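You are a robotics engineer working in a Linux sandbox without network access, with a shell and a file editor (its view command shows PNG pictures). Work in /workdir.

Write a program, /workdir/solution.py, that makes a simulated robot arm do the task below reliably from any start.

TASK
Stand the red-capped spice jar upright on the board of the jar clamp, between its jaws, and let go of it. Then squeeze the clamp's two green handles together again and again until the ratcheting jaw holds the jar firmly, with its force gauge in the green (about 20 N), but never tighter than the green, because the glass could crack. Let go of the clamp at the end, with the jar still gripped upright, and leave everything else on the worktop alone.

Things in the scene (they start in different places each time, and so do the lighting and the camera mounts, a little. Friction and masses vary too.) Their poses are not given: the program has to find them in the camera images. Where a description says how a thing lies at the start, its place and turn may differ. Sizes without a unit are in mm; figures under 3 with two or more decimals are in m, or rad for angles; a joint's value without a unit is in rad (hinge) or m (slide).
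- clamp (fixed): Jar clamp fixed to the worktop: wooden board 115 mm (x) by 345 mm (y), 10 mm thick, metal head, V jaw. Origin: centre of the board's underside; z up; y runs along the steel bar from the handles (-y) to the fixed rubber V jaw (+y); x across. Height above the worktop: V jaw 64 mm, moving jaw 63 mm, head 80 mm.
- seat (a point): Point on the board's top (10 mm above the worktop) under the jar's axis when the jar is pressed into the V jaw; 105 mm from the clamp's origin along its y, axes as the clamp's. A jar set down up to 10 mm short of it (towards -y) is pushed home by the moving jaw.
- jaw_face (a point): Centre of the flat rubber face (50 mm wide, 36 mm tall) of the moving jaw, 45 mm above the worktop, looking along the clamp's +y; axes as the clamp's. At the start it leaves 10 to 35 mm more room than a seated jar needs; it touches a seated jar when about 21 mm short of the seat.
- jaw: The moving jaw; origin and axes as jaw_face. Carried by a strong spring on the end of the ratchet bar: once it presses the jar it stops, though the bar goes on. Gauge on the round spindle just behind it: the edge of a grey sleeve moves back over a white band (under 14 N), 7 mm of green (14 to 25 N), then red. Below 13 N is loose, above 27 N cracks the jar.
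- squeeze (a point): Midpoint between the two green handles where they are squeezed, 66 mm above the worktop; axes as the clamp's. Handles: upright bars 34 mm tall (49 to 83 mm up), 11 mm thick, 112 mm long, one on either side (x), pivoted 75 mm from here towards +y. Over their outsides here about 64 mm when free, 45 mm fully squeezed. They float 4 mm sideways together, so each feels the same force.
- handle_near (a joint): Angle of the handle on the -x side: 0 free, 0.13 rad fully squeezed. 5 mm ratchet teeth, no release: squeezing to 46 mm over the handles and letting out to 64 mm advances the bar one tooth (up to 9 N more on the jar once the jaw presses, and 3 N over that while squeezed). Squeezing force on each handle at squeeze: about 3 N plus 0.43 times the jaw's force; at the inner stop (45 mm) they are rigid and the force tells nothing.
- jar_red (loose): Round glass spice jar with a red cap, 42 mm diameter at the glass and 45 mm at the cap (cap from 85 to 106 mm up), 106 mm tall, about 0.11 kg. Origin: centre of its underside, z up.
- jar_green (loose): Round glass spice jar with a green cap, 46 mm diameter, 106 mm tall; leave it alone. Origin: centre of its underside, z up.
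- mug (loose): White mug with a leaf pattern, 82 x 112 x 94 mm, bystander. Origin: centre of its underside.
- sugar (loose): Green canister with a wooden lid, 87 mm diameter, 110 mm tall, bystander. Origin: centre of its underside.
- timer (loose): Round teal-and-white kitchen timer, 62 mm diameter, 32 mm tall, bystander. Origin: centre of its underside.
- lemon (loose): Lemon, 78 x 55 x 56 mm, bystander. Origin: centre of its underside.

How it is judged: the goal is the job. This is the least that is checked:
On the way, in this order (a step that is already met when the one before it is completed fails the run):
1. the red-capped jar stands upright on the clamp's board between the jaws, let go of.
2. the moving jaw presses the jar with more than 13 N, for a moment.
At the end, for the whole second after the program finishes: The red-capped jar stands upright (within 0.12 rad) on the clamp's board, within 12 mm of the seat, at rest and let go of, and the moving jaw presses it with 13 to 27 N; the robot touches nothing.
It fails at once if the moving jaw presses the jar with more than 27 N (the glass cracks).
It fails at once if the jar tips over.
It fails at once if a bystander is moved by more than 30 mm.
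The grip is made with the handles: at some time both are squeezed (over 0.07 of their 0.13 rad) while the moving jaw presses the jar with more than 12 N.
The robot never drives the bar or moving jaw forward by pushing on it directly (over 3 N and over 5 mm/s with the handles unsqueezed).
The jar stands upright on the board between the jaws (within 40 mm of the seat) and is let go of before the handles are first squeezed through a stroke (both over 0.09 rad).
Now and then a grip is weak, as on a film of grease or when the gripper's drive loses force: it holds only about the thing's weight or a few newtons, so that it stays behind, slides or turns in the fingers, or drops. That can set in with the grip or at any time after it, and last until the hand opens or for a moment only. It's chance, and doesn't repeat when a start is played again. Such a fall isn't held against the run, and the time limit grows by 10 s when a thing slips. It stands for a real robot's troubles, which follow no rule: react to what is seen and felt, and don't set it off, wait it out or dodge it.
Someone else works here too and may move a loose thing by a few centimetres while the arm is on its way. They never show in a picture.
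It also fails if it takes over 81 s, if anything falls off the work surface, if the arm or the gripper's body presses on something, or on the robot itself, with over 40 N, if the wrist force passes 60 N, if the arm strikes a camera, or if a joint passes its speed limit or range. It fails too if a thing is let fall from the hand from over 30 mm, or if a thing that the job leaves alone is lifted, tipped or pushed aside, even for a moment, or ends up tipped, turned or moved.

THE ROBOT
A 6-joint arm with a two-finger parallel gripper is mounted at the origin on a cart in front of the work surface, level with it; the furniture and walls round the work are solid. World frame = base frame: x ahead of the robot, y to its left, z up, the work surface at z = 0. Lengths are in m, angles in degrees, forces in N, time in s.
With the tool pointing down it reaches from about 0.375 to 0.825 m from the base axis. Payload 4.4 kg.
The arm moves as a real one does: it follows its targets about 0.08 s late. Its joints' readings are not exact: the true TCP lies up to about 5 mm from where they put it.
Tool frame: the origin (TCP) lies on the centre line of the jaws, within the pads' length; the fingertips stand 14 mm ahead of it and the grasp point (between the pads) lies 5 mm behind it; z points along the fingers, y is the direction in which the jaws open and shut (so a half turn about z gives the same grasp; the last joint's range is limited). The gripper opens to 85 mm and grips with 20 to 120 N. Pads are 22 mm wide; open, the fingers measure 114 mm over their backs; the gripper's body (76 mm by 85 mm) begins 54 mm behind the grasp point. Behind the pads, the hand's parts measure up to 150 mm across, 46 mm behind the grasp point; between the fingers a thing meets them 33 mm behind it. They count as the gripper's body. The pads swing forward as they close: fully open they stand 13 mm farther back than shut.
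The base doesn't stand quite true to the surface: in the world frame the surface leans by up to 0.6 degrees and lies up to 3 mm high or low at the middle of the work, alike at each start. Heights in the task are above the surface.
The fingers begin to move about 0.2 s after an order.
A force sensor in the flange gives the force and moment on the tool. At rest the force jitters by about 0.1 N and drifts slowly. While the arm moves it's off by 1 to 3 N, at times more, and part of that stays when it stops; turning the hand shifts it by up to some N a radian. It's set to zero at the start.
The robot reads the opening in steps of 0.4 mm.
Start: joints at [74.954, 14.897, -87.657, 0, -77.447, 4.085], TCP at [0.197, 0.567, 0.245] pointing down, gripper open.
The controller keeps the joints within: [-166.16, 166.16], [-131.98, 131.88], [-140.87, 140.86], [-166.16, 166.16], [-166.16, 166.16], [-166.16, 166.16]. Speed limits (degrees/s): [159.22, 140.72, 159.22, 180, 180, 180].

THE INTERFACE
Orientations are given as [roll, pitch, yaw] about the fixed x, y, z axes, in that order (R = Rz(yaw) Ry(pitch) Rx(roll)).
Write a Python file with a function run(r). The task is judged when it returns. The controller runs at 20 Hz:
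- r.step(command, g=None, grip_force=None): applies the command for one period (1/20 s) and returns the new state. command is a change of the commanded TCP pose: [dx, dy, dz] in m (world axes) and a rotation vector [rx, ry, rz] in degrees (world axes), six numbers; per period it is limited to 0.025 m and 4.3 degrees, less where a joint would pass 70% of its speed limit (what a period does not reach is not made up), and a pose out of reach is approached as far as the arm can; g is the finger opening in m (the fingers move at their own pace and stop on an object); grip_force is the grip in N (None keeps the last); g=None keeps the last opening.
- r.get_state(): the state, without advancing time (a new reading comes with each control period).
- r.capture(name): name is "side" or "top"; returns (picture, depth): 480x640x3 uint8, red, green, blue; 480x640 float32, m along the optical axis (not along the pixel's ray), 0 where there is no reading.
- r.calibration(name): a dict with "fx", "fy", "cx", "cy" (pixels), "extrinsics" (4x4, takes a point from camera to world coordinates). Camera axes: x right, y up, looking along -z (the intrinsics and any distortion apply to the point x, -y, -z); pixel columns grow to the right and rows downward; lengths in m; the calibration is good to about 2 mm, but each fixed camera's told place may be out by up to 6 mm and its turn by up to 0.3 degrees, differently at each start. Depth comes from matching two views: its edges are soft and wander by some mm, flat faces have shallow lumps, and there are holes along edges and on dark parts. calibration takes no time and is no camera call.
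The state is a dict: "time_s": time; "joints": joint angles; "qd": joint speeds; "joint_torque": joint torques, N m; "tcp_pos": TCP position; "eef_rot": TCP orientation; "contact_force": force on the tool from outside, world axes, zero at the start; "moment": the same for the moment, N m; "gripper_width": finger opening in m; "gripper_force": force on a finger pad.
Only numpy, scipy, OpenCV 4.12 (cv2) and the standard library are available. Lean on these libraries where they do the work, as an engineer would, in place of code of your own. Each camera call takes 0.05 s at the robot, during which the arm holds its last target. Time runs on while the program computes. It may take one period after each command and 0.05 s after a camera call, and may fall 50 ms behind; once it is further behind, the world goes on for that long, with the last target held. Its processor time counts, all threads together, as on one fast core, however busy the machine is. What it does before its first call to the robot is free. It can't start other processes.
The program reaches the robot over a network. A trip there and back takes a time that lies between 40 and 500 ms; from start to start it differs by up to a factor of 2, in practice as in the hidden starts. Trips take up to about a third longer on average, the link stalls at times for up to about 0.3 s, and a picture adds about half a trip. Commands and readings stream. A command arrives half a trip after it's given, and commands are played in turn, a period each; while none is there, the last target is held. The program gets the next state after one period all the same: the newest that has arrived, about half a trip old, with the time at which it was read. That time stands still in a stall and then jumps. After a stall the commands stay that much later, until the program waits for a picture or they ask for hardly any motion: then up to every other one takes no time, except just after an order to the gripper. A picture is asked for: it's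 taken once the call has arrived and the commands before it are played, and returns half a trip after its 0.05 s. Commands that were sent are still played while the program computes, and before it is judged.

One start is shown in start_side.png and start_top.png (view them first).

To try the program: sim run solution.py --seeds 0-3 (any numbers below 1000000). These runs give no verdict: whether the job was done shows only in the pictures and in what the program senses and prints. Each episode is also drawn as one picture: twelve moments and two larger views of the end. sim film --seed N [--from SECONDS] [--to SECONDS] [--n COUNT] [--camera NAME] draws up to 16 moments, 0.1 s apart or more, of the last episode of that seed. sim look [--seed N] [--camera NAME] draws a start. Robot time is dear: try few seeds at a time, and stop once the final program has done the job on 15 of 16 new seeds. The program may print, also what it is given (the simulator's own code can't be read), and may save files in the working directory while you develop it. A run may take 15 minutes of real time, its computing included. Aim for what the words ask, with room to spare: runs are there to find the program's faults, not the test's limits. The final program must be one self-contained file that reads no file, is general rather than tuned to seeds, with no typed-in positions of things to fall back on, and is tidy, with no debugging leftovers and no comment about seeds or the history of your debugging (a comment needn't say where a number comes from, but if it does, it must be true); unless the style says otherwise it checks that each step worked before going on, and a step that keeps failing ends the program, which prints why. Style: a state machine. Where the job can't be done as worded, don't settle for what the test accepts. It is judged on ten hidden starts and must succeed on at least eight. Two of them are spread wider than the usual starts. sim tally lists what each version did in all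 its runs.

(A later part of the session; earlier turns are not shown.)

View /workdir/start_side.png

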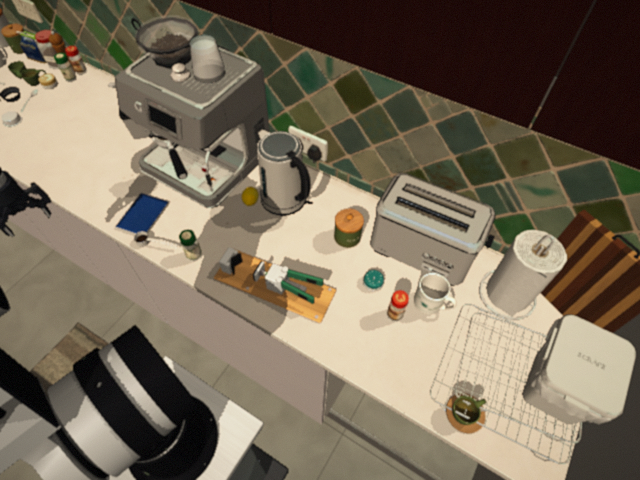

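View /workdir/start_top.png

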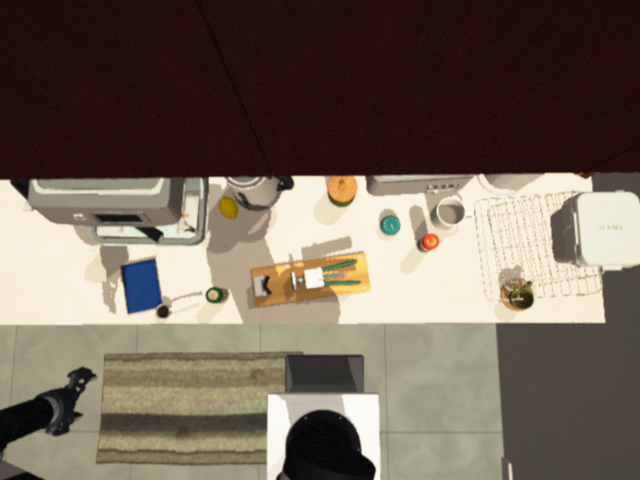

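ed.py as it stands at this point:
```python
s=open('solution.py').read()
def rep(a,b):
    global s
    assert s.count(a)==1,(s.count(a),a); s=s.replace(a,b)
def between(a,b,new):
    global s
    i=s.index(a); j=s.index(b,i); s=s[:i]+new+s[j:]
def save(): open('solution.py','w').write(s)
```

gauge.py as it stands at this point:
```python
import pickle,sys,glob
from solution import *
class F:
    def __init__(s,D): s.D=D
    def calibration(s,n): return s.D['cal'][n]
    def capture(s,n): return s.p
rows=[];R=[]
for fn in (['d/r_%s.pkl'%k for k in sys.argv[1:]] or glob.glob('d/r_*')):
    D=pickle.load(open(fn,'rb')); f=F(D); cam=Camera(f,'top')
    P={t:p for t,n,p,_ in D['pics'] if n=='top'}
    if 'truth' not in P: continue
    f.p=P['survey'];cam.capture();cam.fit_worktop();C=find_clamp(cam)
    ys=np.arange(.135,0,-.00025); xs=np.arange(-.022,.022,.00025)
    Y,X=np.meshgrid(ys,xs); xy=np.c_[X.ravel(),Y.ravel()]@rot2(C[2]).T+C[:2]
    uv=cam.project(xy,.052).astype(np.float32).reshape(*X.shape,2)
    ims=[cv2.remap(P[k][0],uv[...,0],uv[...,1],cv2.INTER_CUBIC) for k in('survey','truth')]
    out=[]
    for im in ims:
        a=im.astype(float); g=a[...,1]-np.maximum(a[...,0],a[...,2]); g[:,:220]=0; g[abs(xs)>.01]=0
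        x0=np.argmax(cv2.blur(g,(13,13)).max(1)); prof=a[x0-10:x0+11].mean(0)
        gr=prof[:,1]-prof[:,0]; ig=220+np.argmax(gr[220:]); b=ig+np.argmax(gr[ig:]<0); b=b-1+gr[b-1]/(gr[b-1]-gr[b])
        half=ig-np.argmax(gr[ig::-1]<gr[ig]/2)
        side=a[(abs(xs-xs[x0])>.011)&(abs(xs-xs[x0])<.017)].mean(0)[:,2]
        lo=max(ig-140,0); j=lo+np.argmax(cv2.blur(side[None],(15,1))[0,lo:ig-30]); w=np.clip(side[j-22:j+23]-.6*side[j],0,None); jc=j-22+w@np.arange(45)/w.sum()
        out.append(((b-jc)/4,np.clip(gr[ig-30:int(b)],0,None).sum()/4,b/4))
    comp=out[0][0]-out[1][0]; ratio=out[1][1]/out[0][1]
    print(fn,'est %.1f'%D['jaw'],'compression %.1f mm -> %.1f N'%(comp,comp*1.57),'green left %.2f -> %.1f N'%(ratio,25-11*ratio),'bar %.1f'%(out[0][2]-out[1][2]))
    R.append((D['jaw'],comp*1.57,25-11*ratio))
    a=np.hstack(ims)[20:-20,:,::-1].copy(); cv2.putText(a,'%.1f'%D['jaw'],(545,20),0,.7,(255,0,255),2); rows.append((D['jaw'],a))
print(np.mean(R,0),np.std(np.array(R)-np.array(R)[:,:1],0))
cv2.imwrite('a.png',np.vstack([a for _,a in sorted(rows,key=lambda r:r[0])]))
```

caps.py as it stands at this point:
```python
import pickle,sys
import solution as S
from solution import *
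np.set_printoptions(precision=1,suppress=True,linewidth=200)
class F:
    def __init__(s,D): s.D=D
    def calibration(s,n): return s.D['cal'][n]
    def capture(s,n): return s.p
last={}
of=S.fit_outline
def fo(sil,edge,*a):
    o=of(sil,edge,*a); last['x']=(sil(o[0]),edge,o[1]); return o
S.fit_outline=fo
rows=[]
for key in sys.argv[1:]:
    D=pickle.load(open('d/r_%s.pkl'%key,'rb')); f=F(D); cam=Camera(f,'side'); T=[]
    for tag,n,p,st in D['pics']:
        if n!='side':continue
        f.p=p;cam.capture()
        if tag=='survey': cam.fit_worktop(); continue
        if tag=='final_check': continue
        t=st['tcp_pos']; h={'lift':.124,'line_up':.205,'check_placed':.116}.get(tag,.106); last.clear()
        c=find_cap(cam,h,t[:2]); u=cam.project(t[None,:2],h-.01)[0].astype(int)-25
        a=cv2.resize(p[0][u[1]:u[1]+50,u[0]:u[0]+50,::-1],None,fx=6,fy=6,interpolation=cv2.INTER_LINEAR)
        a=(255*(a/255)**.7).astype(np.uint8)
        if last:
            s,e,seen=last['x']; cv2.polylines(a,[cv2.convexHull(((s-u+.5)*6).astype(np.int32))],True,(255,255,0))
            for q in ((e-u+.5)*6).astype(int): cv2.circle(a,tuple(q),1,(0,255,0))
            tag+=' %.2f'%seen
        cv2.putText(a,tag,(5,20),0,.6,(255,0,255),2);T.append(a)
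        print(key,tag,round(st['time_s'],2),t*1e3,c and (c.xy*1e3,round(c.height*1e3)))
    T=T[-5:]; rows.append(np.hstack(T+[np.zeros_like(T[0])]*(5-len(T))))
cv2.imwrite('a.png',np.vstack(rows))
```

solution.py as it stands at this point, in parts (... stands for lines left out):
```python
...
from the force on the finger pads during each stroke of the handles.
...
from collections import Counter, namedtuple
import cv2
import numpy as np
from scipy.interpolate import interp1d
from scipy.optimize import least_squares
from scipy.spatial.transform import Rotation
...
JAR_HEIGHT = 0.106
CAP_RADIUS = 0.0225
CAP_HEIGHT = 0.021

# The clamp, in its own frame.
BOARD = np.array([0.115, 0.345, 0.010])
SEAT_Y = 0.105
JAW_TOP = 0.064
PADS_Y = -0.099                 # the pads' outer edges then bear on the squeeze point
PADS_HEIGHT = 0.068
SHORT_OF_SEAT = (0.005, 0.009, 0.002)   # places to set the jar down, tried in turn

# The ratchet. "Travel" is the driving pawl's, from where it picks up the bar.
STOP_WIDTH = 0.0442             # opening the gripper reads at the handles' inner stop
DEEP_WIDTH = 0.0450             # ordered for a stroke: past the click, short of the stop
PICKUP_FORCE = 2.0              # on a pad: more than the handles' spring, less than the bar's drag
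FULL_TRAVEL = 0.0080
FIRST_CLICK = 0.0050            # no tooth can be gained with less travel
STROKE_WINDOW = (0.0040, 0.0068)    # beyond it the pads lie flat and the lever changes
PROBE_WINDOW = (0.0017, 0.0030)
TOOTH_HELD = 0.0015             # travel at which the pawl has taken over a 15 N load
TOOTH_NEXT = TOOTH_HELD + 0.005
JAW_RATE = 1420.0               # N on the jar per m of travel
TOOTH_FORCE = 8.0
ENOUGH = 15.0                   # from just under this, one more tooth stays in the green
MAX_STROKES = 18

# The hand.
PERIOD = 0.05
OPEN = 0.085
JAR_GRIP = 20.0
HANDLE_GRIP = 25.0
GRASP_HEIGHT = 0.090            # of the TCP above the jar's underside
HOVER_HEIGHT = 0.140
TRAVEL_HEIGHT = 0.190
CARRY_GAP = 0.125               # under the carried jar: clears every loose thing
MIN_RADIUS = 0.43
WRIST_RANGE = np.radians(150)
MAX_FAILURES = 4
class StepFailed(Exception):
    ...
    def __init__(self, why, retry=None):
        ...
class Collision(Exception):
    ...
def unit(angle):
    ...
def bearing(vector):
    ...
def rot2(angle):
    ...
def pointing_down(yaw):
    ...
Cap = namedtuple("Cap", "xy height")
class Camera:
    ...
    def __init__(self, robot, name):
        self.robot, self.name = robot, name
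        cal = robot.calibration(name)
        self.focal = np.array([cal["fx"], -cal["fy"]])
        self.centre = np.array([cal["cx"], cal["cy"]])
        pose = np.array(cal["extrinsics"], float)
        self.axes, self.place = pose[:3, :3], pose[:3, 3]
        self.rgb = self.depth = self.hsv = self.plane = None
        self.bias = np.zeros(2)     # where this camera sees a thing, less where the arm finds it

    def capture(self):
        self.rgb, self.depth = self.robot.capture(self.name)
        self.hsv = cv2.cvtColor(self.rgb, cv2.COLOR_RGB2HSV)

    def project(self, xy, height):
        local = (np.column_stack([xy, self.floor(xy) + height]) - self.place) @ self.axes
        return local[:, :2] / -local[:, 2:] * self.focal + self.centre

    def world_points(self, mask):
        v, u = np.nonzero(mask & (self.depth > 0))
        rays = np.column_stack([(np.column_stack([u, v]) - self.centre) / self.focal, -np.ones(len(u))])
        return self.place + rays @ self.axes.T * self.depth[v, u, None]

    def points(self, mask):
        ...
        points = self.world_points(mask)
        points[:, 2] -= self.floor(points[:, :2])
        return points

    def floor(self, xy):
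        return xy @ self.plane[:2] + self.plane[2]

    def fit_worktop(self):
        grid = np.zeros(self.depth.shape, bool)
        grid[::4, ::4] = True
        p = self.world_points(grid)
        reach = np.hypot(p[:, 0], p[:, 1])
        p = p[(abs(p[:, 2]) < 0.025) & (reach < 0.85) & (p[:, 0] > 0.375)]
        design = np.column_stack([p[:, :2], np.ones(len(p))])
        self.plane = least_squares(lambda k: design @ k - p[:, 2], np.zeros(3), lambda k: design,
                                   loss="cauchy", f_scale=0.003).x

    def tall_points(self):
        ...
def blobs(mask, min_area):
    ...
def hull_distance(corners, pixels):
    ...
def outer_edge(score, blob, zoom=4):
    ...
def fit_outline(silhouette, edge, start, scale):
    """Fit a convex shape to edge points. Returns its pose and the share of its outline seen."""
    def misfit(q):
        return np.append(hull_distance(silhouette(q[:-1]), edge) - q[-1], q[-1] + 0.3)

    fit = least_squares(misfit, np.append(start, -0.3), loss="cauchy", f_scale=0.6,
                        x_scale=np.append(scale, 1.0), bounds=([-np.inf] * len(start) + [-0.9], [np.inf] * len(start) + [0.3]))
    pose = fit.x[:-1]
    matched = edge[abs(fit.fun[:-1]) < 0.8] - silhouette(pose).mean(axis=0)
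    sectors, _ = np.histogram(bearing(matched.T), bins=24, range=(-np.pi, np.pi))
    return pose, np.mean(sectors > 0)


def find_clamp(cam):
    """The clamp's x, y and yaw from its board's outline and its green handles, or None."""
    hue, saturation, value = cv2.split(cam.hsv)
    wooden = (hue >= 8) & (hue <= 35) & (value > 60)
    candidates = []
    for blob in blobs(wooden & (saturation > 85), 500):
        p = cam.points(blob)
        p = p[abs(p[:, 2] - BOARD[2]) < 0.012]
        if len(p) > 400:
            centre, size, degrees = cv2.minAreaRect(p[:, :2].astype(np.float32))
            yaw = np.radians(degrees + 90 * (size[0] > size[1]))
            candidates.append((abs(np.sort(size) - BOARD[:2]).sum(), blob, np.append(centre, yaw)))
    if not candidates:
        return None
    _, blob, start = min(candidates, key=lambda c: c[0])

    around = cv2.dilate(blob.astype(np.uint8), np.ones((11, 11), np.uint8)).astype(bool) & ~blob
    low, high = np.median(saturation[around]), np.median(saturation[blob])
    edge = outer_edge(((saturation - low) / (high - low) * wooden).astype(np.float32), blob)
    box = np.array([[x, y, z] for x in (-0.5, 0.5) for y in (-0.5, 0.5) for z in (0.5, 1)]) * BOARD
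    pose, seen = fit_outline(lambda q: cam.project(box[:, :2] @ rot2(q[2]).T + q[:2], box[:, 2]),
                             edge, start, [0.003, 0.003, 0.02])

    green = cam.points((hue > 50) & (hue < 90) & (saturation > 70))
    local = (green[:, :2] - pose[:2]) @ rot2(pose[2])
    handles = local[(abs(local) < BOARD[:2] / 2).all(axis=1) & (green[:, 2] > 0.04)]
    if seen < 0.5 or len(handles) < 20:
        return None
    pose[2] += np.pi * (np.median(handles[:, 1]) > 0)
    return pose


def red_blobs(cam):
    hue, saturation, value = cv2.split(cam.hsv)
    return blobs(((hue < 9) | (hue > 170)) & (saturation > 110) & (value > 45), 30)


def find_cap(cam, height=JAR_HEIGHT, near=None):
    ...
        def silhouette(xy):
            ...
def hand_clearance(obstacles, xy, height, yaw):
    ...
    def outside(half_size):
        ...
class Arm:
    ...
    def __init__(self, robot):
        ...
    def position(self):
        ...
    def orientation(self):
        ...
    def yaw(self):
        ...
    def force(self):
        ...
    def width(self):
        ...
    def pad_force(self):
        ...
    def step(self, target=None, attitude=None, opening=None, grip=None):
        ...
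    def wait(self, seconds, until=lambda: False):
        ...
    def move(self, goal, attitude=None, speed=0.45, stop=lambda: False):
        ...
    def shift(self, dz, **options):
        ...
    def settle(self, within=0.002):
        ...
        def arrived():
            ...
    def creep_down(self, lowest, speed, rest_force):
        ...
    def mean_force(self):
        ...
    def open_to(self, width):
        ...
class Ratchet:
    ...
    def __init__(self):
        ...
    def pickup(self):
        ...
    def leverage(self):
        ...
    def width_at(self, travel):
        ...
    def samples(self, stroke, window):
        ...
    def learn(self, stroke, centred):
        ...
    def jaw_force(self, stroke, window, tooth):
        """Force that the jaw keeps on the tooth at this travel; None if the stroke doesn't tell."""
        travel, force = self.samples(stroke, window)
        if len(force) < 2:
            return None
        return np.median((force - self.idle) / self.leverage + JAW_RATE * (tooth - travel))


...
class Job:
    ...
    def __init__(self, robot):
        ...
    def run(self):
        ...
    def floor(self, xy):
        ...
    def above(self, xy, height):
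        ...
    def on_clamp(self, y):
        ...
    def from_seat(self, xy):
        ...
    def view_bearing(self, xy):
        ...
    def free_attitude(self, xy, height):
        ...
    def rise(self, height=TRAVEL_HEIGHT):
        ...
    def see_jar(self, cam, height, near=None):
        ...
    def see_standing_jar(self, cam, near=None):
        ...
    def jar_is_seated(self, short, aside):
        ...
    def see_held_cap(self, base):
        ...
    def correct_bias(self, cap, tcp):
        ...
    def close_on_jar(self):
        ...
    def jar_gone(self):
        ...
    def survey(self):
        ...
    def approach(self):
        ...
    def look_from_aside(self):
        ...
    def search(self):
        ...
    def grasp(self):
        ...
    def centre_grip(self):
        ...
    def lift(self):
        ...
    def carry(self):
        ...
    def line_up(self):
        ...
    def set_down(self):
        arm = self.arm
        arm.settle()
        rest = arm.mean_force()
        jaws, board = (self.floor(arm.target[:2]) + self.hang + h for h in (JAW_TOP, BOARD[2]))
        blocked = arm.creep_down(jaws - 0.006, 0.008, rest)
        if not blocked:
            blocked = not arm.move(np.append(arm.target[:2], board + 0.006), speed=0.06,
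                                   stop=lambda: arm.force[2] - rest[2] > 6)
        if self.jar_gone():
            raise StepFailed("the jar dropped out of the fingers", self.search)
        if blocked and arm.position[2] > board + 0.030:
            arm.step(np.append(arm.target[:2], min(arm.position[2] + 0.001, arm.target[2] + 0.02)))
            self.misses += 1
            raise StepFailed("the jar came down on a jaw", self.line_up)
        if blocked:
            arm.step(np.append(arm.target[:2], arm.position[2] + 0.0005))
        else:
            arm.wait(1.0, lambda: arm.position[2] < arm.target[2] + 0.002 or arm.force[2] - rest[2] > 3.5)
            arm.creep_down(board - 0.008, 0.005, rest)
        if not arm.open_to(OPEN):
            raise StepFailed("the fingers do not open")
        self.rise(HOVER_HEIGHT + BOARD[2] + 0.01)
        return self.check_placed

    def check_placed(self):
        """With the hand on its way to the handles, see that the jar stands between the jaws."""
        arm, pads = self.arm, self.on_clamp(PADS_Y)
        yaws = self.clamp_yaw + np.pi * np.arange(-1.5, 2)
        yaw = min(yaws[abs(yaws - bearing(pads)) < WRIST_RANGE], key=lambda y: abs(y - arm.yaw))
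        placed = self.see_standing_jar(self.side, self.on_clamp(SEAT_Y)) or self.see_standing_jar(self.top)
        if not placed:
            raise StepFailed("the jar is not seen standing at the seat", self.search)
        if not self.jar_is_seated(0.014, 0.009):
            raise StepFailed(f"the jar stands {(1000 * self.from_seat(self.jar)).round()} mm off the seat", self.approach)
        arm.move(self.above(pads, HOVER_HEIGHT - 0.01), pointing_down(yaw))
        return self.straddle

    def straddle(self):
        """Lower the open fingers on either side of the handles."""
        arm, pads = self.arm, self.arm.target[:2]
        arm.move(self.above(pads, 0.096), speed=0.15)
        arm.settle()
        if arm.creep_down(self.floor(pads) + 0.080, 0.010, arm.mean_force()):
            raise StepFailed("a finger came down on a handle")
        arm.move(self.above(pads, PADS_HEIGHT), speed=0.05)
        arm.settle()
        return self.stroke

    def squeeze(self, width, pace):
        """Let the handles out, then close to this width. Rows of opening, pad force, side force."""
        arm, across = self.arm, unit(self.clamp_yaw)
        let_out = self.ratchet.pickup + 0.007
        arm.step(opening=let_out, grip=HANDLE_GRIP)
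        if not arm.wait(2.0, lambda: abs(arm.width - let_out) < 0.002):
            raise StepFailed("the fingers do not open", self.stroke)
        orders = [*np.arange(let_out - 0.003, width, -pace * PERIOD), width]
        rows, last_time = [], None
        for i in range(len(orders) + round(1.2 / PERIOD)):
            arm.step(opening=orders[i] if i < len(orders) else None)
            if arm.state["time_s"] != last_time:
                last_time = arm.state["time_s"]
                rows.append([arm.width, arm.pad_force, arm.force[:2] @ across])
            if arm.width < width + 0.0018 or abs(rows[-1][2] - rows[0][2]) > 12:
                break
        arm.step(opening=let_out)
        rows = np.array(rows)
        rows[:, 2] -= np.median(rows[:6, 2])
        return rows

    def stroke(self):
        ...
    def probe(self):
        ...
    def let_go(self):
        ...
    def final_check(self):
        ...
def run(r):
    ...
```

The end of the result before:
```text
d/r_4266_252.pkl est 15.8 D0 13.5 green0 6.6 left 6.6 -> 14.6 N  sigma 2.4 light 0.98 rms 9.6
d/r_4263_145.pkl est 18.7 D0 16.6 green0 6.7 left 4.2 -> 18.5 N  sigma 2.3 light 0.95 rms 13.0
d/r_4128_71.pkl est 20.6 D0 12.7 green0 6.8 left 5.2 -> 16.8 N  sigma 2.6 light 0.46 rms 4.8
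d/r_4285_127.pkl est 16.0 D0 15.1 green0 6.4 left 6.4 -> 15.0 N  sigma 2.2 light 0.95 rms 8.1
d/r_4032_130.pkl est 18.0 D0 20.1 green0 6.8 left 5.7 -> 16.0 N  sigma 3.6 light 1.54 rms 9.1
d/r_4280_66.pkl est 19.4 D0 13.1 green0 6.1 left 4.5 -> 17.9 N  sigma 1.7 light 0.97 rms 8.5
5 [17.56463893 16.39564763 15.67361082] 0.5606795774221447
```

```bash
cd /workdir; python3 - <<'E'
from ed import *
rep("TOOTH_FORCE = 8.0\n","EFFICIENCY = 0.94               # jaw force by the gauge, over that by the lever alone\nTOOTH_FORCE = 8.0\n")
rep("np.median((force - self.idle) / self.leverage +","np.median(EFFICIENCY * (force - self.idle) / self.leverage +")
rep("PADS_HEIGHT = 0.068\n","WAIST_Y = -0.078                # nearer the pivots the handles leave the open fingers more room\nPADS_HEIGHT = 0.068\n")
between("    def check_placed(self):","    def squeeze(",'''    def check_placed(self):
        """See that the jar, let go of, stands between the jaws."""
        if not (self.see_standing_jar(self.side, self.on_clamp(SEAT_Y)) or self.see_standing_jar(self.top)):
            raise StepFailed("the jar is not seen standing at the seat", self.search)
        if not self.jar_is_seated(0.014, 0.009):
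            raise StepFailed(f"the jar stands {(1000 * self.from_seat(self.jar)).round()} mm off the seat", self.approach)
        return self.straddle

    def straddle(self):
        """Lower the open fingers on either side of the handles."""
        arm, waist = self.arm, self.on_clamp(WAIST_Y)
        yaws = self.clamp_yaw + np.pi * np.arange(-1.5, 2)
        turns = (yaws - bearing(waist) + np.pi) % (2 * np.pi) - np.pi
        yaw = min(bearing(waist) + turns[abs(turns) < WRIST_RANGE], key=lambda y: abs(y - arm.yaw))
        arm.move(self.above(waist, HOVER_HEIGHT), pointing_down(yaw))
        arm.move(self.above(waist, 0.100), speed=0.1)
        arm.settle(0.003)
        rest = arm.mean_force()
        if not arm.move(self.above(waist, PADS_HEIGHT), speed=0.035, stop=lambda: arm.force[2] - rest[2] > 6):
            arm.move(self.above(waist, HOVER_HEIGHT))
            raise StepFailed("a finger came down on a handle")
        arm.move(self.above(self.on_clamp(PADS_Y), PADS_HEIGHT), speed=0.06)
        arm.settle()
        return self.stroke

''')
rep("arm.creep_down(board - 0.008, 0.005, rest)","arm.creep_down(board - 0.008, 0.004, rest)")
save()
E
cat solution.py hook.py > dev.py; sim run dev.py --seeds 6-13 | grep -v drawn
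```

```text
seed 6: ran (46.26 s, 0.68 s of it while the program computed)
  peaks (forces smoothed over 0.04 s; joint_speed as a share of its limit): {'wrist_N': 29.06, 'joint_speed': 0.53}
  printed:
    Done: the jaw holds the jar with about 18.4 N after 4 strokes.
    end 42.4917
    survey@0.0 approach@0.0 grasp@3.3 lift@6.4 carry@7.7 line_up@10.8 set_down@12.8 check_placed@21.5 straddle@21.5 stroke@27.4 probe@37.6 let_go@40.2 final_check@42.5
    [('appro', [0.6, 3.2, 2.7]), ('grasp', [-1.7, -1.0, 0.6]), ('lift', [-2.6, 0.1, 0.1]), ('line_', [1.9, -0.6, 1.8]), ('check', [2.1, 3.2, 3.3]), ('check', [-0.3, -5.5]), ('final', [4.9, 21.0, 207.2]), ('final', [0.7, 0.7])] widths [43.8]
    F [(1.5, -0.7), (4.0, -1.7), (11.0, -0.7), (18.8, -2.2), (18.0, -5.6)] idle 3.4731652078335173 pickup [0.064  0.0637 0.0639]
    {'carry': 7, 'set_down': 23, 'stroke': 29, 'probe': 29, 'let_go': 26}
    log 4109_-57
seed 7: ran (56.63 s, 0.49 s of it while the program computed)
  peaks (forces smoothed over 0.04 s; joint_speed as a share of its limit): {'wrist_N': 28.5, 'joint_speed': 0.4}
  printed:
    Done: the jaw holds the jar with about 19.3 N after 7 strokes.
    end 52.5667
    survey@0.0 approach@0.0 grasp@5.2 centre_grip@7.8 lift@9.9 carry@11.0 line_up@15.3 set_down@17.3 check_placed@24.8 straddle@24.8 stroke@30.5 probe@48.0 let_go@50.4 final_check@52.6
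    [('appro', [-0.1, 0.2, 4.7]), ('grasp', [2.3, -1.9, 6.4]), ('centr', [1.7, -0.6, -0.3]), ('centr', [0.3, -1.2, 0.1]), ('lift', [1.6, -1.0, -0.0]), ('line_', [-0.6, -3.4, -4.3]), ('check', [6.3, -0.3, 0.4]), ('check', [0.2, -5.4]), ('final', [6.1, 38.1, 208.7]), ('final', [1.3, 1.6])] widths [43.8]
    F [(2.1, 2.2), (1.6, 2.0), (1.1, 2.4), (2.4, 1.3), (5.1, 0.4), (12.3, -0.4), (19.7, -0.5), (18.9, -0.4)] idle 3.029781007080601 pickup [0.0648 0.0648 0.0648]
    {'grasp': 7, 'centre_grip': 12, 'lift': 12, 'carry': 7, 'set_down': 15, 'stroke': 27, 'probe': 26, 'let_go': 24}
    log 4276_234
seed 8: ran (55.79 s, 0.42 s of it while the program computed)
  peaks (forces smoothed over 0.04 s; joint_speed as a share of its limit): {'wrist_N': 28.89, 'joint_speed': 0.54}; upsets: ['jar_red was moved 16 mm at 2.9 s']
  printed:
    Done: the jaw holds the jar with about 20.9 N after 6 strokes.
    end 51.775
    survey@0.0 approach@0.0 grasp@4.8 lift@7.9 carry@9.3 line_up@11.5 set_down@14.2 check_placed@22.8 straddle@22.8 stroke@28.6 probe@41.2 stroke@44.0 probe@46.7 let_go@49.3 final_check@51.8
    [('appro', [0.6, 9.4, 13.5]), ('appro', [-0.9, -2.9, -0.7]), ('grasp', [3.3, 0.9, 1.3]), ('lift', [0.4, 1.1, 1.1]), ('line_', [4.3, -0.1, 1.3]), ('check', [9.6, 5.3, 5.0]), ('check', [1.2, -5.1]), ('final', [9.1, -27.8, 208.3]), ('final', [3.3, 2.7])] widths [43.8]
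    F [(1.3, 0.5), (1.5, 0.2), (1.2, 1.2), (7.0, -0.2), (14.1, -0.7), (13.3, 0.1), (21.1, -0.0), (20.8, -0.2)] idle 3.021510510588996 pickup [0.0645 0.0644 0.0643]
    {'set_down': 29, 'stroke': 28, 'probe': 28, 'let_go': 24}
    log 4019_194
seed 9: ran (54.99 s, 0.52 s of it while the program computed)
  peaks (forces smoothed over 0.04 s; joint_speed as a share of its limit): {'wrist_N': 29.95, 'joint_speed': 0.51}; upsets: ['jar_red was moved 22 mm at 2.5 s']
  printed:
    Done: the jaw holds the jar with about 21.2 N after 5 strokes.
    end 50.85
    survey@0.0 approach@0.0 grasp@4.4 centre_grip@7.5 lift@10.8 carry@12.2 line_up@14.6 set_down@16.7 check_placed@25.0 straddle@25.0 stroke@31.2 probe@41.2 stroke@43.7 probe@46.0 let_go@48.5 final_check@50.9
    [('appro', [-3.5, -20.3, -10.8]), ('appro', [-0.6, 0.8, 1.8]), ('grasp', [1.0, -4.2, 3.8]), ('centr', [-3.0, 3.9, -3.8]), ('centr', [-0.9, 0.3, -0.0]), ('lift', [-1.9, -0.2, -0.1]), ('line_', [-3.2, 1.2, 2.4]), ('check', [5.7, 4.1, 5.3]), ('check', [-1.3, -4.9]), ('final', [9.5, -29.1, 203.3]), ('final', [-0.7, -1.5])] widths [43.8]
    F [(1.9, -0.0), (1.3, -1.1), (6.6, -0.8), (13.6, -2.1), (13.5, -2.6), (22.0, -3.1), (20.4, -3.3)] idle 3.231310744449729 pickup [0.0634 0.0635 0.0636]
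    {'set_down': 18, 'stroke': 28, 'probe': 29, 'let_go': 23}
    log 4007_82
seed 10: ran (4.61 s, 0.31 s of it while the program computed)
  peaks (forces smoothed over 0.04 s; joint_speed as a share of its limit): {'wrist_N': 0.03, 'joint_speed': 0.0}
  printed:
    survey: the two cameras do not both find the clamp; trying again.
    survey: the two cameras do not both find the clamp; trying again.
    survey: the two cameras do not both find the clamp; trying again.
    Stopped in survey: the two cameras do not both find the clamp.
    survey@0.0
    [] widths []
    F [] idle 3.6 pickup []
    {}
    log 4158_93
seed 11: ran (60.84 s, 0.32 s of it while the program computed)
  peaks (forces smoothed over 0.04 s; joint_speed as a share of its limit): {'wrist_N': 26.04, 'joint_speed': 0.38}
  printed:
    Done: the jaw holds the jar with about 17.2 N after 8 strokes.
    end 56.85
    survey@0.0 approach@0.0 grasp@5.3 centre_grip@8.3 lift@11.2 carry@12.4 line_up@16.6 set_down@18.5 check_placed@26.1 straddle@26.1 stroke@32.1 probe@52.1 let_go@54.8 final_check@56.9
    [('appro', [-3.3, 2.2, -6.9]), ('grasp', [-1.8, -4.2, 3.0]), ('centr', [0.4, -2.9, -2.5]), ('centr', [-0.2, -0.8, 0.4]), ('lift', [-1.2, -0.6, -0.0]), ('line_', [-0.8, -3.2, 1.9]), ('check', [6.5, 3.1, 2.3]), ('check', [1.0, -6.6]), ('final', [9.3, 64.6, 204.5]), ('final', [1.8, 4.1])] widths [43.8]
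    F [(0.6, 0.7), (1.8, 0.9), (1.9, 0.6), (1.8, 1.4), (2.7, 0.0), (3.6, 1.0), (10.3, 0.2), (17.6, -0.9), (16.8, -0.3)] idle 2.9357705121219624 pickup [0.0647 0.0649 0.065 ]
    {'grasp': 8, 'centre_grip': 8, 'lift': 9, 'set_down': 15, 'stroke': 27, 'probe': 27, 'let_go': 22}
    log 4038_114
seed 12: ran (58.73 s, 0.15 s of it while the program computed)
  peaks (forces smoothed over 0.04 s; joint_speed as a share of its limit): {'wrist_N': 29.34, 'joint_speed': 0.46}
  printed:
    Done: the jaw holds the jar with about 22.2 N after 8 strokes.
    end 55.2333
    survey@0.0 approach@0.0 grasp@4.5 centre_grip@7.1 lift@9.7 carry@10.8 line_up@13.6 set_down@15.4 check_placed@22.4 straddle@22.4 stroke@27.9 probe@45.8 stroke@48.3 probe@50.7 let_go@53.1 final_check@55.2
    [('appro', [-2.7, 3.3, -0.6]), ('grasp', [0.3, -3.1, 7.8]), ('centr', [-1.1, 0.6, -5.7]), ('centr', [0.0, -0.5, -0.4]), ('lift', [3.7, -0.2, 0.3]), ('line_', [-1.4, -2.7, -1.8]), ('check', [9.3, -0.3, 1.8]), ('check', [-0.3, -4.9]), ('final', [8.7, 43.3, 204.9]), ('final', [0.2, 0.7])] widths [43.8]
    F [(1.7, 0.3), (1.2, 0.6), (1.3, 0.7), (1.2, 0.4), (2.6, 0.2), (8.2, -0.3), (15.2, -0.8), (14.7, -0.7), (22.8, -0.9), (21.6, -0.1)] idle 2.9911283386900323 pickup [0.0642 0.0643 0.0642]
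    {'centre_grip': 13, 'set_down': 19, 'stroke': 28, 'probe': 30, 'let_go': 25}
    log 4078_53
seed 13: ran (62.71 s, 0.34 s of it while the program computed)
  peaks (forces smoothed over 0.04 s; joint_speed as a share of its limit): {'wrist_N': 28.95, 'joint_speed': 0.4}; upsets: ['jar_red was moved 32 mm at 3.1 s']
  printed:
    Done: the jaw holds the jar with about 19.8 N after 8 strokes.
    end 58.725
    survey@0.0 approach@0.0 grasp@5.4 centre_grip@8.3 lift@11.1 carry@12.3 line_up@15.6 set_down@17.6 check_placed@25.9 straddle@25.9 stroke@31.9 probe@49.1 stroke@51.5 probe@54.1 let_go@56.5 final_check@58.7
    [('appro', [-3.9, -14.5, -27.0]), ('appro', [-4.5, -0.2, 1.7]), ('grasp', [1.8, -4.5, 2.5]), ('centr', [-0.4, 0.1, -5.1]), ('centr', [0.5, -0.5, 0.0]), ('lift', [-0.6, 0.2, -0.5]), ('line_', [-1.8, -0.5, -1.6]), ('check', [7.1, 4.1, 2.1]), ('check', [2.1, -6.4]), ('final', [9.7, 36.6, 208.2]), ('final', [1.7, 1.4])] widths [43.8]
    F [(1.1, 0.4), (2.9, 1.2), (1.7, 1.0), (1.9, 1.0), (2.7, 0.6), (6.3, 0.9), (13.2, -0.9), (12.2, -1.0), (20.4, 0.6), (19.3, -0.6)] idle 3.030364213846042 pickup [0.0639 0.0646 0.0644]
    {'grasp': 9, 'centre_grip': 9, 'set_down': 22, 'stroke': 29, 'probe': 29, 'let_go': 24}
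    log 4267_-11
8 run
```

```bash
cd /workdir; cat > t4.py <<'E'
import pickle,sys
from solution import *
import solution as S
class F:
    def __init__(s,D): s.D=D
    def calibration(s,n): return s.D['cal'][n]
    def capture(s,n): return [p for t,m,p,_ in s.D['pics'] if m==n][0]
f=F(pickle.load(open('d/r_%s.pkl'%sys.argv[1],'rb')));T=[]
for n in('top','side'):
    c=Camera(f,n);c.capture();c.fit_worktop();print(find_clamp(c))
    h,s,v=cv2.split(c.hsv);m=(h>=8)&(h<=35)&(v>60)&(s>85)
    T.append(np.hstack([c.rgb[...,::-1],np.dstack([m*255]*3).astype(np.uint8)])[120:400])
cv2.imwrite('a.png',cv2.resize(np.vstack(T),None,fx=1.4,fy=1.4))
E
python3 t4.py 4158_93; python3 gauge2.py
```

View /workdir/a.png

```text
[ 0.54107184 -0.01190821  6.21036169]
None
d/r_4266_252.pkl est 15.8 D0 13.5 green0 6.6 left 6.6 -> 14.6 N  sigma 2.4 light 0.98 rms 9.6
d/r_4263_145.pkl est 18.7 D0 16.6 green0 6.7 left 4.2 -> 18.5 N  sigma 2.3 light 0.95 rms 13.0
d/r_4078_53.pkl est 22.2 D0 0.0 green0 6.9 left 0.0 -> 25.0 N  sigma 4.7 light 1.15 rms 18.3
d/r_4109_-57.pkl est 18.4 D0 14.3 green0 6.6 left 4.5 -> 17.9 N  sigma 2.2 light 0.99 rms 5.0
d/r_4128_71.pkl est 20.6 D0 12.7 green0 6.8 left 5.2 -> 16.8 N  sigma 2.6 light 0.46 rms 4.8
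d/r_4007_82.pkl est 21.2 D0 13.9 green0 6.3 left 2.6 -> 20.8 N  sigma 2.0 light 0.97 rms 9.4
d/r_4276_234.pkl est 19.3 D0 15.0 green0 6.6 left 4.6 -> 17.7 N  sigma 2.6 light 0.93 rms 9.5
d/r_4038_114.pkl est 17.2 D0 13.6 green0 6.8 left 10.0 -> 9.2 N  sigma 3.0 light 0.44 rms 10.9
d/r_4019_194.pkl est 20.9 D0 20.1 green0 6.1 left 25.7 -> -15.3 N  sigma 2.0 light 1.09 rms 11.5
d/r_4285_127.pkl est 16.0 D0 15.1 green0 6.4 left 6.4 -> 15.0 N  sigma 2.2 light 0.95 rms 8.1
d/r_4032_130.pkl est 18.0 D0 20.1 green0 6.8 left 5.7 -> 16.0 N  sigma 3.6 light 1.54 rms 9.1
d/r_4267_-11.pkl est 19.8 D0 15.6 green0 6.8 left 3.8 -> 19.0 N  sigma 1.8 light 0.91 rms 10.0
d/r_4280_66.pkl est 19.4 D0 13.1 green0 6.1 left 4.5 -> 17.9 N  sigma 1.7 light 0.97 rms 8.5
10 [18.74614823 14.20464165 15.71988229] 10.582905725573319
```

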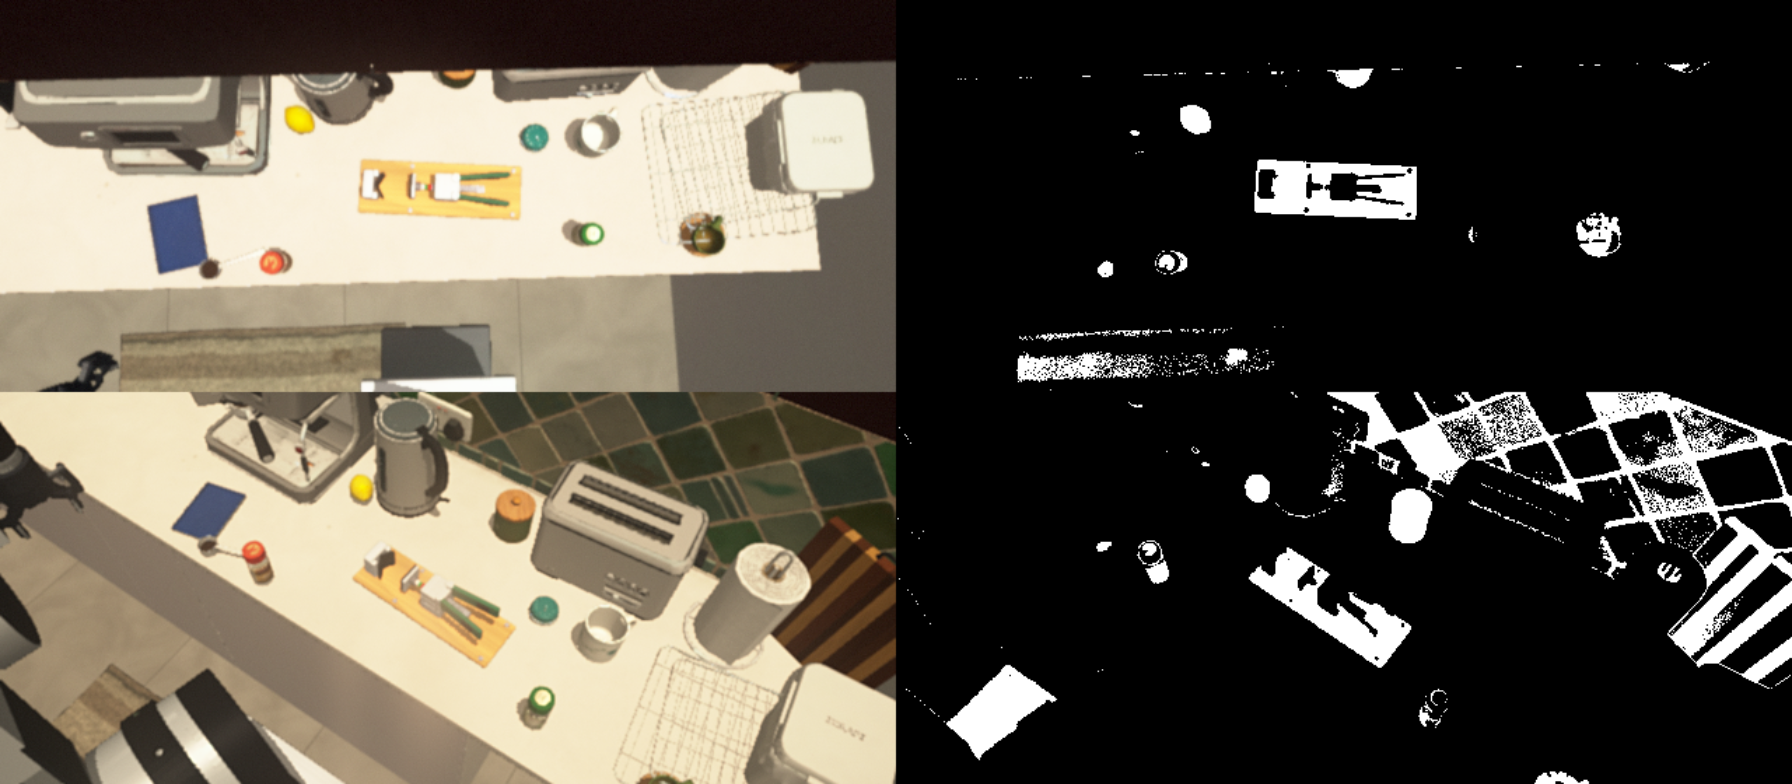

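```bash
cd /workdir; python3 - <<'E'
from ed import *
between("    def capture(self):","    def project(",'''    def capture(self):
        """Take a picture, with the light's tint taken out so that the worktop is grey."""
        rgb, self.depth = self.robot.capture(self.name)
        if self.plane is None:
            self.fit_worktop(rgb)
        self.rgb = cv2.transform(rgb, np.diag(self.white.min() / self.white))
        self.hsv = cv2.cvtColor(self.rgb, cv2.COLOR_RGB2HSV)

''')
rep("self.hsv = self.plane = None","self.hsv = self.plane = self.white = None")
between("    def fit_worktop(self):","        design =",'''    def fit_worktop(self, rgb):
        grid = np.zeros(self.depth.shape, bool)
        grid[::4, ::4] = self.depth[::4, ::4] > 0
        p = self.world_points(grid)
        worktop = (abs(p[:, 2]) < 0.025) & (np.hypot(p[:, 0], p[:, 1]) < 0.85) & (p[:, 0] > 0.375)
        self.white = np.median(rgb[grid][worktop], axis=0)
        p = p[worktop]
''')
rep("            cam.capture()\n        for cam in self.cameras:\n            cam.fit_worktop()\n","            cam.capture()\n")
rep("(hue >= 8) & (hue <= 35) & (value > 60)","(hue >= 8) & (hue <= 38) & (value > 45)")
rep("wooden & (saturation > 85)","wooden & (saturation > 65)")
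between("    green = cam.points(","    return pose\n",'''    inside = np.zeros(blob.shape, np.uint8)
    cv2.fillConvexPoly(inside, cv2.convexHull(np.rint(edge).astype(np.int32)), 1)
    p = cam.points(cv2.dilate(inside, np.ones((15, 15), np.uint8)).astype(bool))
    local = (p[:, :2] - pose[:2]) @ rot2(pose[2])
    raised = local[(abs(local) < BOARD[:2] / 2).all(axis=1) & (p[:, 2] > 0.04), 1]
    if seen < 0.5 or len(raised) < 100:
        return None
    # The handles stand over one end of the board; the same stretch at the other is the gap between the jaws.
    pose[2] += np.pi * (np.sum(abs(raised - 0.095) < 0.02) > np.sum(abs(raised + 0.095) < 0.02))
''')
rep("from its board's outline and its green handles","from its board's outline and what stands on it")
rep("(saturation > 110) & (value > 45)","(saturation > 90) & (value > 35)")
save()
E
sed -i 's/cam.capture();cam.fit_worktop()/cam.capture()/' gauge.py gauge2.py; sed -i 's/cam.fit_worktop(); continue/continue/' caps.py
cat > t5.py <<'E'
import pickle,glob
from solution import *
np.set_printoptions(precision=1,suppress=True,linewidth=200)
class F:
    def __init__(s,D,fx): s.D=D;s.fx=fx
    def calibration(s,n): return s.D['cal'][n]
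    def get_state(s): return s.D['pics'][0][3]
    def capture(s,n):
        p=[p for t,m,p,_ in s.D['pics'] if m==n][0]; return s.fx(p[0].astype(float)).clip(0,255).astype(np.uint8),p[1]
FX=[lambda a:a,lambda a:a*.55,lambda a:a*1.15,lambda a:a*[1,.9,.72],lambda a:a*[.8,.92,1.05],lambda a:a*.8+50]
for fn in sorted(glob.glob('d/r_*')):
    D=pickle.load(open(fn,'rb'));out=[]
    for i,fx in enumerate(FX):
        J=Job(F(D,fx))
        try: J.survey()
        except StepFailed as e: out.append(str(e)[:20]); continue
        caps=[find_cap(c) for c in J.cameras]
        v=np.r_[J.clamp_xy+J.side.bias,caps[1].xy if caps[1] else [0,0]]*1e3
        if i==0: v0=v; out.append((J.clamp_xy*1e3,round(np.degrees(J.clamp_yaw)),J.jar*1e3,[c is not None for c in caps],((caps[1].xy-caps[0].xy-2*J.side.bias)*1e3) if all(caps) else 0))
        else: out.append('%.1f/%.1f'%(abs(v-v0)[:2].max(),abs(v-v0)[2:].max())+('' if caps[0] else 'T')+('FLIP' if abs(J.clamp_yaw)>1 else ''))
    print(fn[4:-4],*out)
E
python3 t5.py | sed 's/array//g'; python3 gauge.py
```

View /workdir/a.png

```text
4007_82 (([591.8, -48.2]), 10, ([490.7, 249.3]), [True, True], ([-1.4,  0.4])) 0.0/0.8 0.3/0.2 0.1/0.1 0.0/0.2 0.1/8.1
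4019_194 (([491.5, -20.1]), 10, ([552.1, 198.5]), [True, True], ([0.8, 1.8])) 0.0/0.1 0.2/6.6 0.0/0.1 0.0/0.1 0.0/6.0
4032_130 (([461., -89.]), -7, ([526.9, 294.1]), [True, True], ([0.9, 4.7])) 0.0/0.1 0.3/1.0 0.0/0.0 0.0/0.0 0.0/0.0
4038_114 (([485.6, 103.4]), -16, ([ 422.9, -389.7]), [True, True], ([ 2.8, -6.8])) 0.0/0.2 0.7/1.0 0.1/0.0 0.0/0.0 0.2/0.5
4078_53 (([456.7, -38.6]), -11, ([ 439.7, -273.1]), [True, True], ([ 4.2, -0.3])) 0.0/0.0 0.3/0.4 0.1/0.0 0.0/0.0 0.1/0.0
4109_-57 (([ 527.7, -114.9]), -4, ([512.8, 335.6]), [True, True], ([3.6, 3. ])) 0.1/0.0 0.3/0.2 0.0/0.0 0.1/0.0 0.1/0.1
4128_71 (([533.8,  73.7]), -14, ([547.9, 324.3]), [True, True], ([2.1, 2.5])) 0.1/0.0 1.1/0.2 0.1/0.1 0.1/0.1 0.5/0.1
4158_93 (([538.9,  -9.6]), -4, ([396.2, 326.7]), [True, True], ([ 0.3, -0.5])) 0.0/0.0 0.2/0.4 0.0/0.1 0.0/0.0 0.1/0.1
4263_145 (([570.9,  74.8]), -2, ([ 446.3, -282.2]), [True, True], ([1.8, 2.1])) 0.1/0.0 0.4/0.4 0.1/0.0 0.1/0.0 0.1/0.1
4266_252 (([477.6, -36. ]), -17, ([505.9, 241.7]), [True, True], ([-0.1, -1.3])) 0.0/0.3 0.3/0.2 0.0/0.3 0.0/0.2 0.1/0.3
4267_-11 (([516.5,  85.6]), -8, ([ 427.7, -179.8]), [True, True], ([2.7, 0.4])) 0.0/0.1 0.4/0.2 0.0/0.0 0.0/0.0 0.1/0.0
4276_234 (([518.8, 117. ]), -9, ([ 437. , -394.8]), [True, True], ([2.6, 4.7])) 0.0/0.0 0.3/0.5 0.0/0.0 0.0/0.0 0.0/0.0
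4280_66 (([ 604.4, -103.1]), 8, ([ 423.9, -421.3]), [True, True], ([1.9, 4.2])) 0.0/0.0 0.4/0.2 0.1/0.1 0.1/0.0 0.1/0.1
4285_127 (([592.2, -67.9]), -14, ([ 516.2, -398.1]), [True, True], ([4.9, 0.3])) 0.0/0.1 0.2/0.1 0.0/0.0 0.0/0.1 0.0/0.0
d/r_4266_252.pkl est 15.8 compression 7.8 mm -> 12.2 N green left 1.67 -> 6.7 N bar 19.6
d/r_4263_145.pkl est 18.7 compression 10.4 mm -> 16.4 N green left 0.44 -> 20.2 N bar 41.6
d/r_4078_53.pkl est 22.2 compression 13.0 mm -> 20.4 N green left 0.16 -> 23.2 N bar 38.3
d/r_4109_-57.pkl est 18.4 compression 10.3 mm -> 16.2 N green left 0.53 -> 19.2 N bar 19.6
d/r_4128_71.pkl est 20.6 compression 10.8 mm -> 17.0 N green left 0.31 -> 21.6 N bar 29.8
d/r_4007_82.pkl est 21.2 compression 12.4 mm -> 19.5 N green left 0.08 -> 24.2 N bar 25.7
d/r_4276_234.pkl est 19.3 compression 10.9 mm -> 17.2 N green left 0.36 -> 21.1 N bar 35.0
d/r_4038_114.pkl est 17.2 compression 10.0 mm -> 15.7 N green left 0.52 -> 19.2 N bar 39.3
d/r_4019_194.pkl est 20.9 compression 12.3 mm -> 19.4 N green left 0.11 -> 23.7 N bar 26.9
d/r_4285_127.pkl est 16.0 compression 7.6 mm -> 11.9 N green left 1.11 -> 12.8 N bar 29.5
d/r_4032_130.pkl est 18.0 compression 8.9 mm -> 14.0 N green left 0.80 -> 16.2 N bar 39.9
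d/r_4267_-11.pkl est 19.8 compression 11.1 mm -> 17.4 N green left 0.33 -> 21.4 N bar 39.9
d/r_4280_66.pkl est 19.4 compression 9.8 mm -> 15.4 N green left 0.54 -> 19.1 N bar 35.2
[19.03351926 16.35705139 19.12445702] [0.         0.9687841  3.13197044]
```

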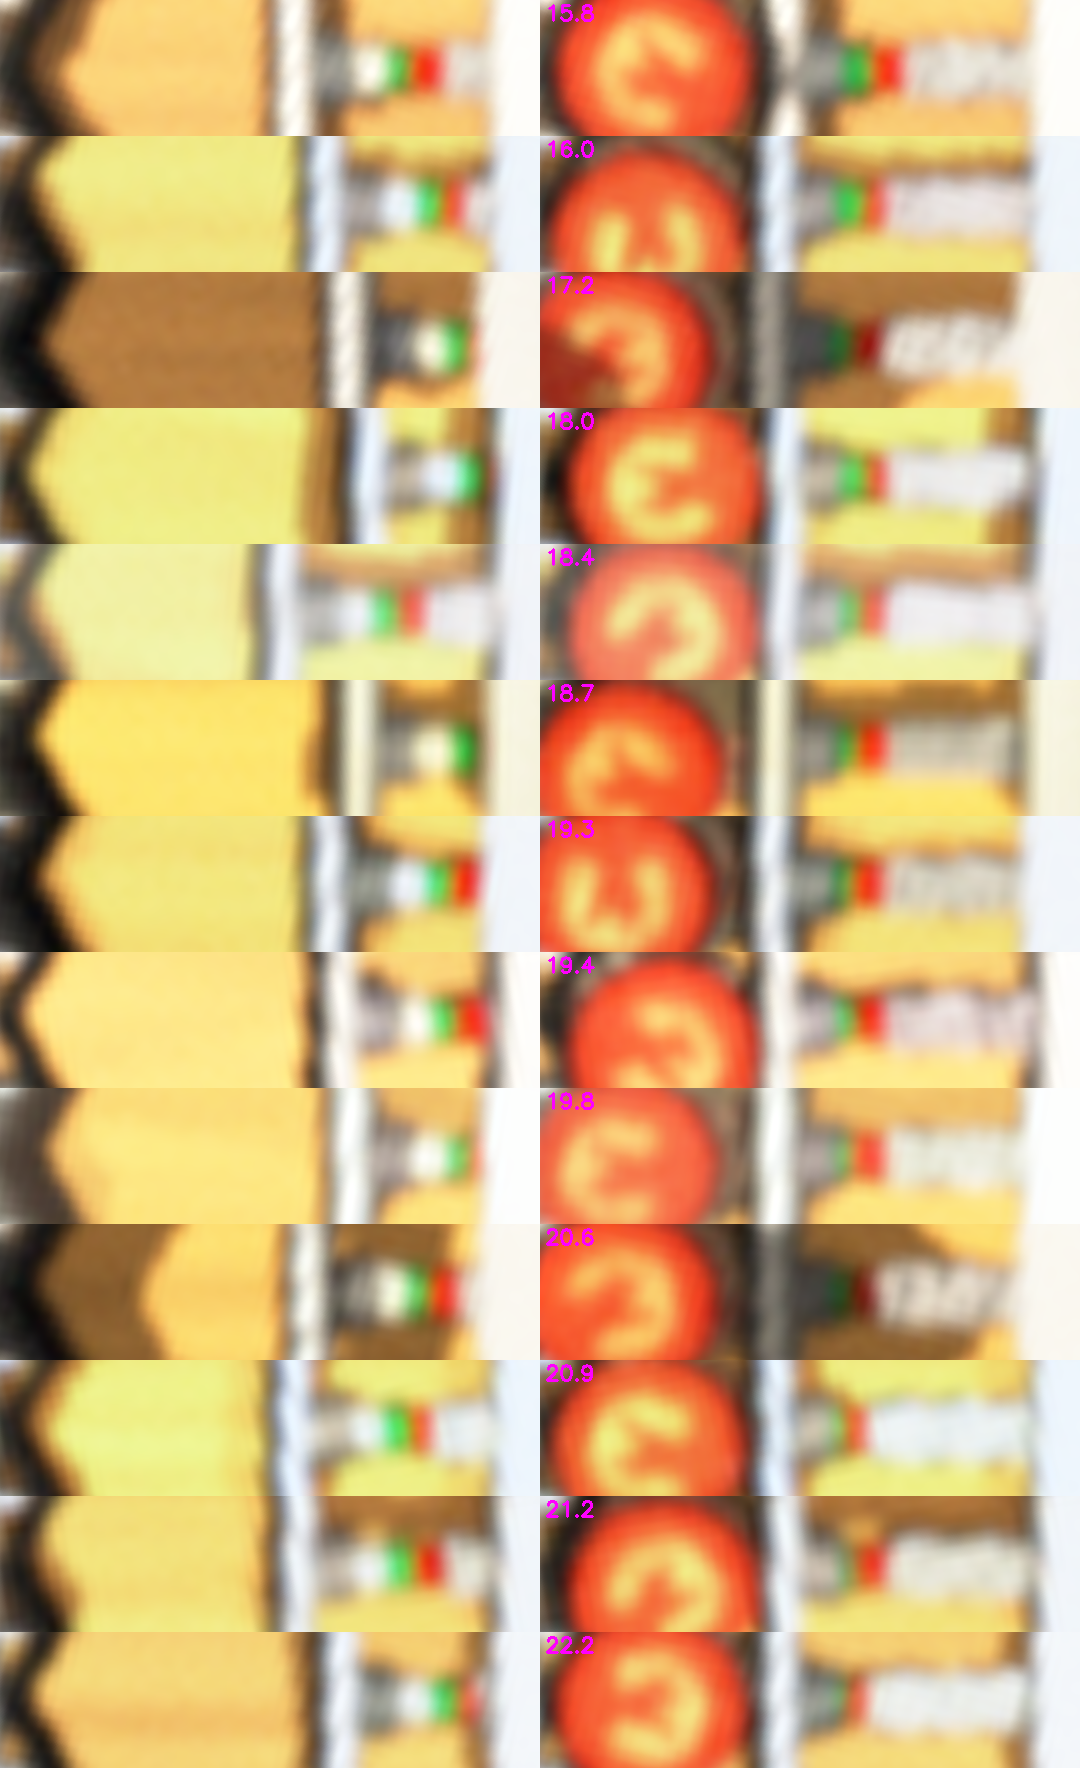

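```bash
cd /workdir; cat > t6.py <<'E'
import pickle
from solution import *
T=[]
class F:
    def __init__(s,D,fx): s.D=D;s.fx=fx
    def calibration(s,n): return s.D['cal'][n]
    def capture(s,n):
        p=[p for t,m,p,_ in s.D['pics'] if m==n][0]; return s.fx(p[0].astype(float)).clip(0,255).astype(np.uint8),p[1]
for k in('4007_82','4019_194','4128_71'):
  row=[]
  for fx in (lambda a:a,lambda a:a*.8+50):
    c=Camera(F(pickle.load(open('d/r_%s.pkl'%k,'rb')),fx),'side');c.capture();cap=find_cap(c)
    u=c.project(cap.xy[None],.07)[0].astype(int)-22; w=np.s_[u[1]:u[1]+44,u[0]:u[0]+44]
    m=np.any(red_blobs(c),0); red=c.rgb[...,0].astype(float)-c.rgb[...,1:].max(2)
    row+=[c.rgb[w][...,::-1],np.dstack([m[w]*255]*3),np.dstack([(red[w]*2).clip(0,255)]*3)]
  T.append(np.hstack(row).astype(np.uint8))
cv2.imwrite('a.png',cv2.resize(np.vstack(T),None,fx=6,fy=6,interpolation=0))
E
python3 t6.py
```

View /workdir/a.png

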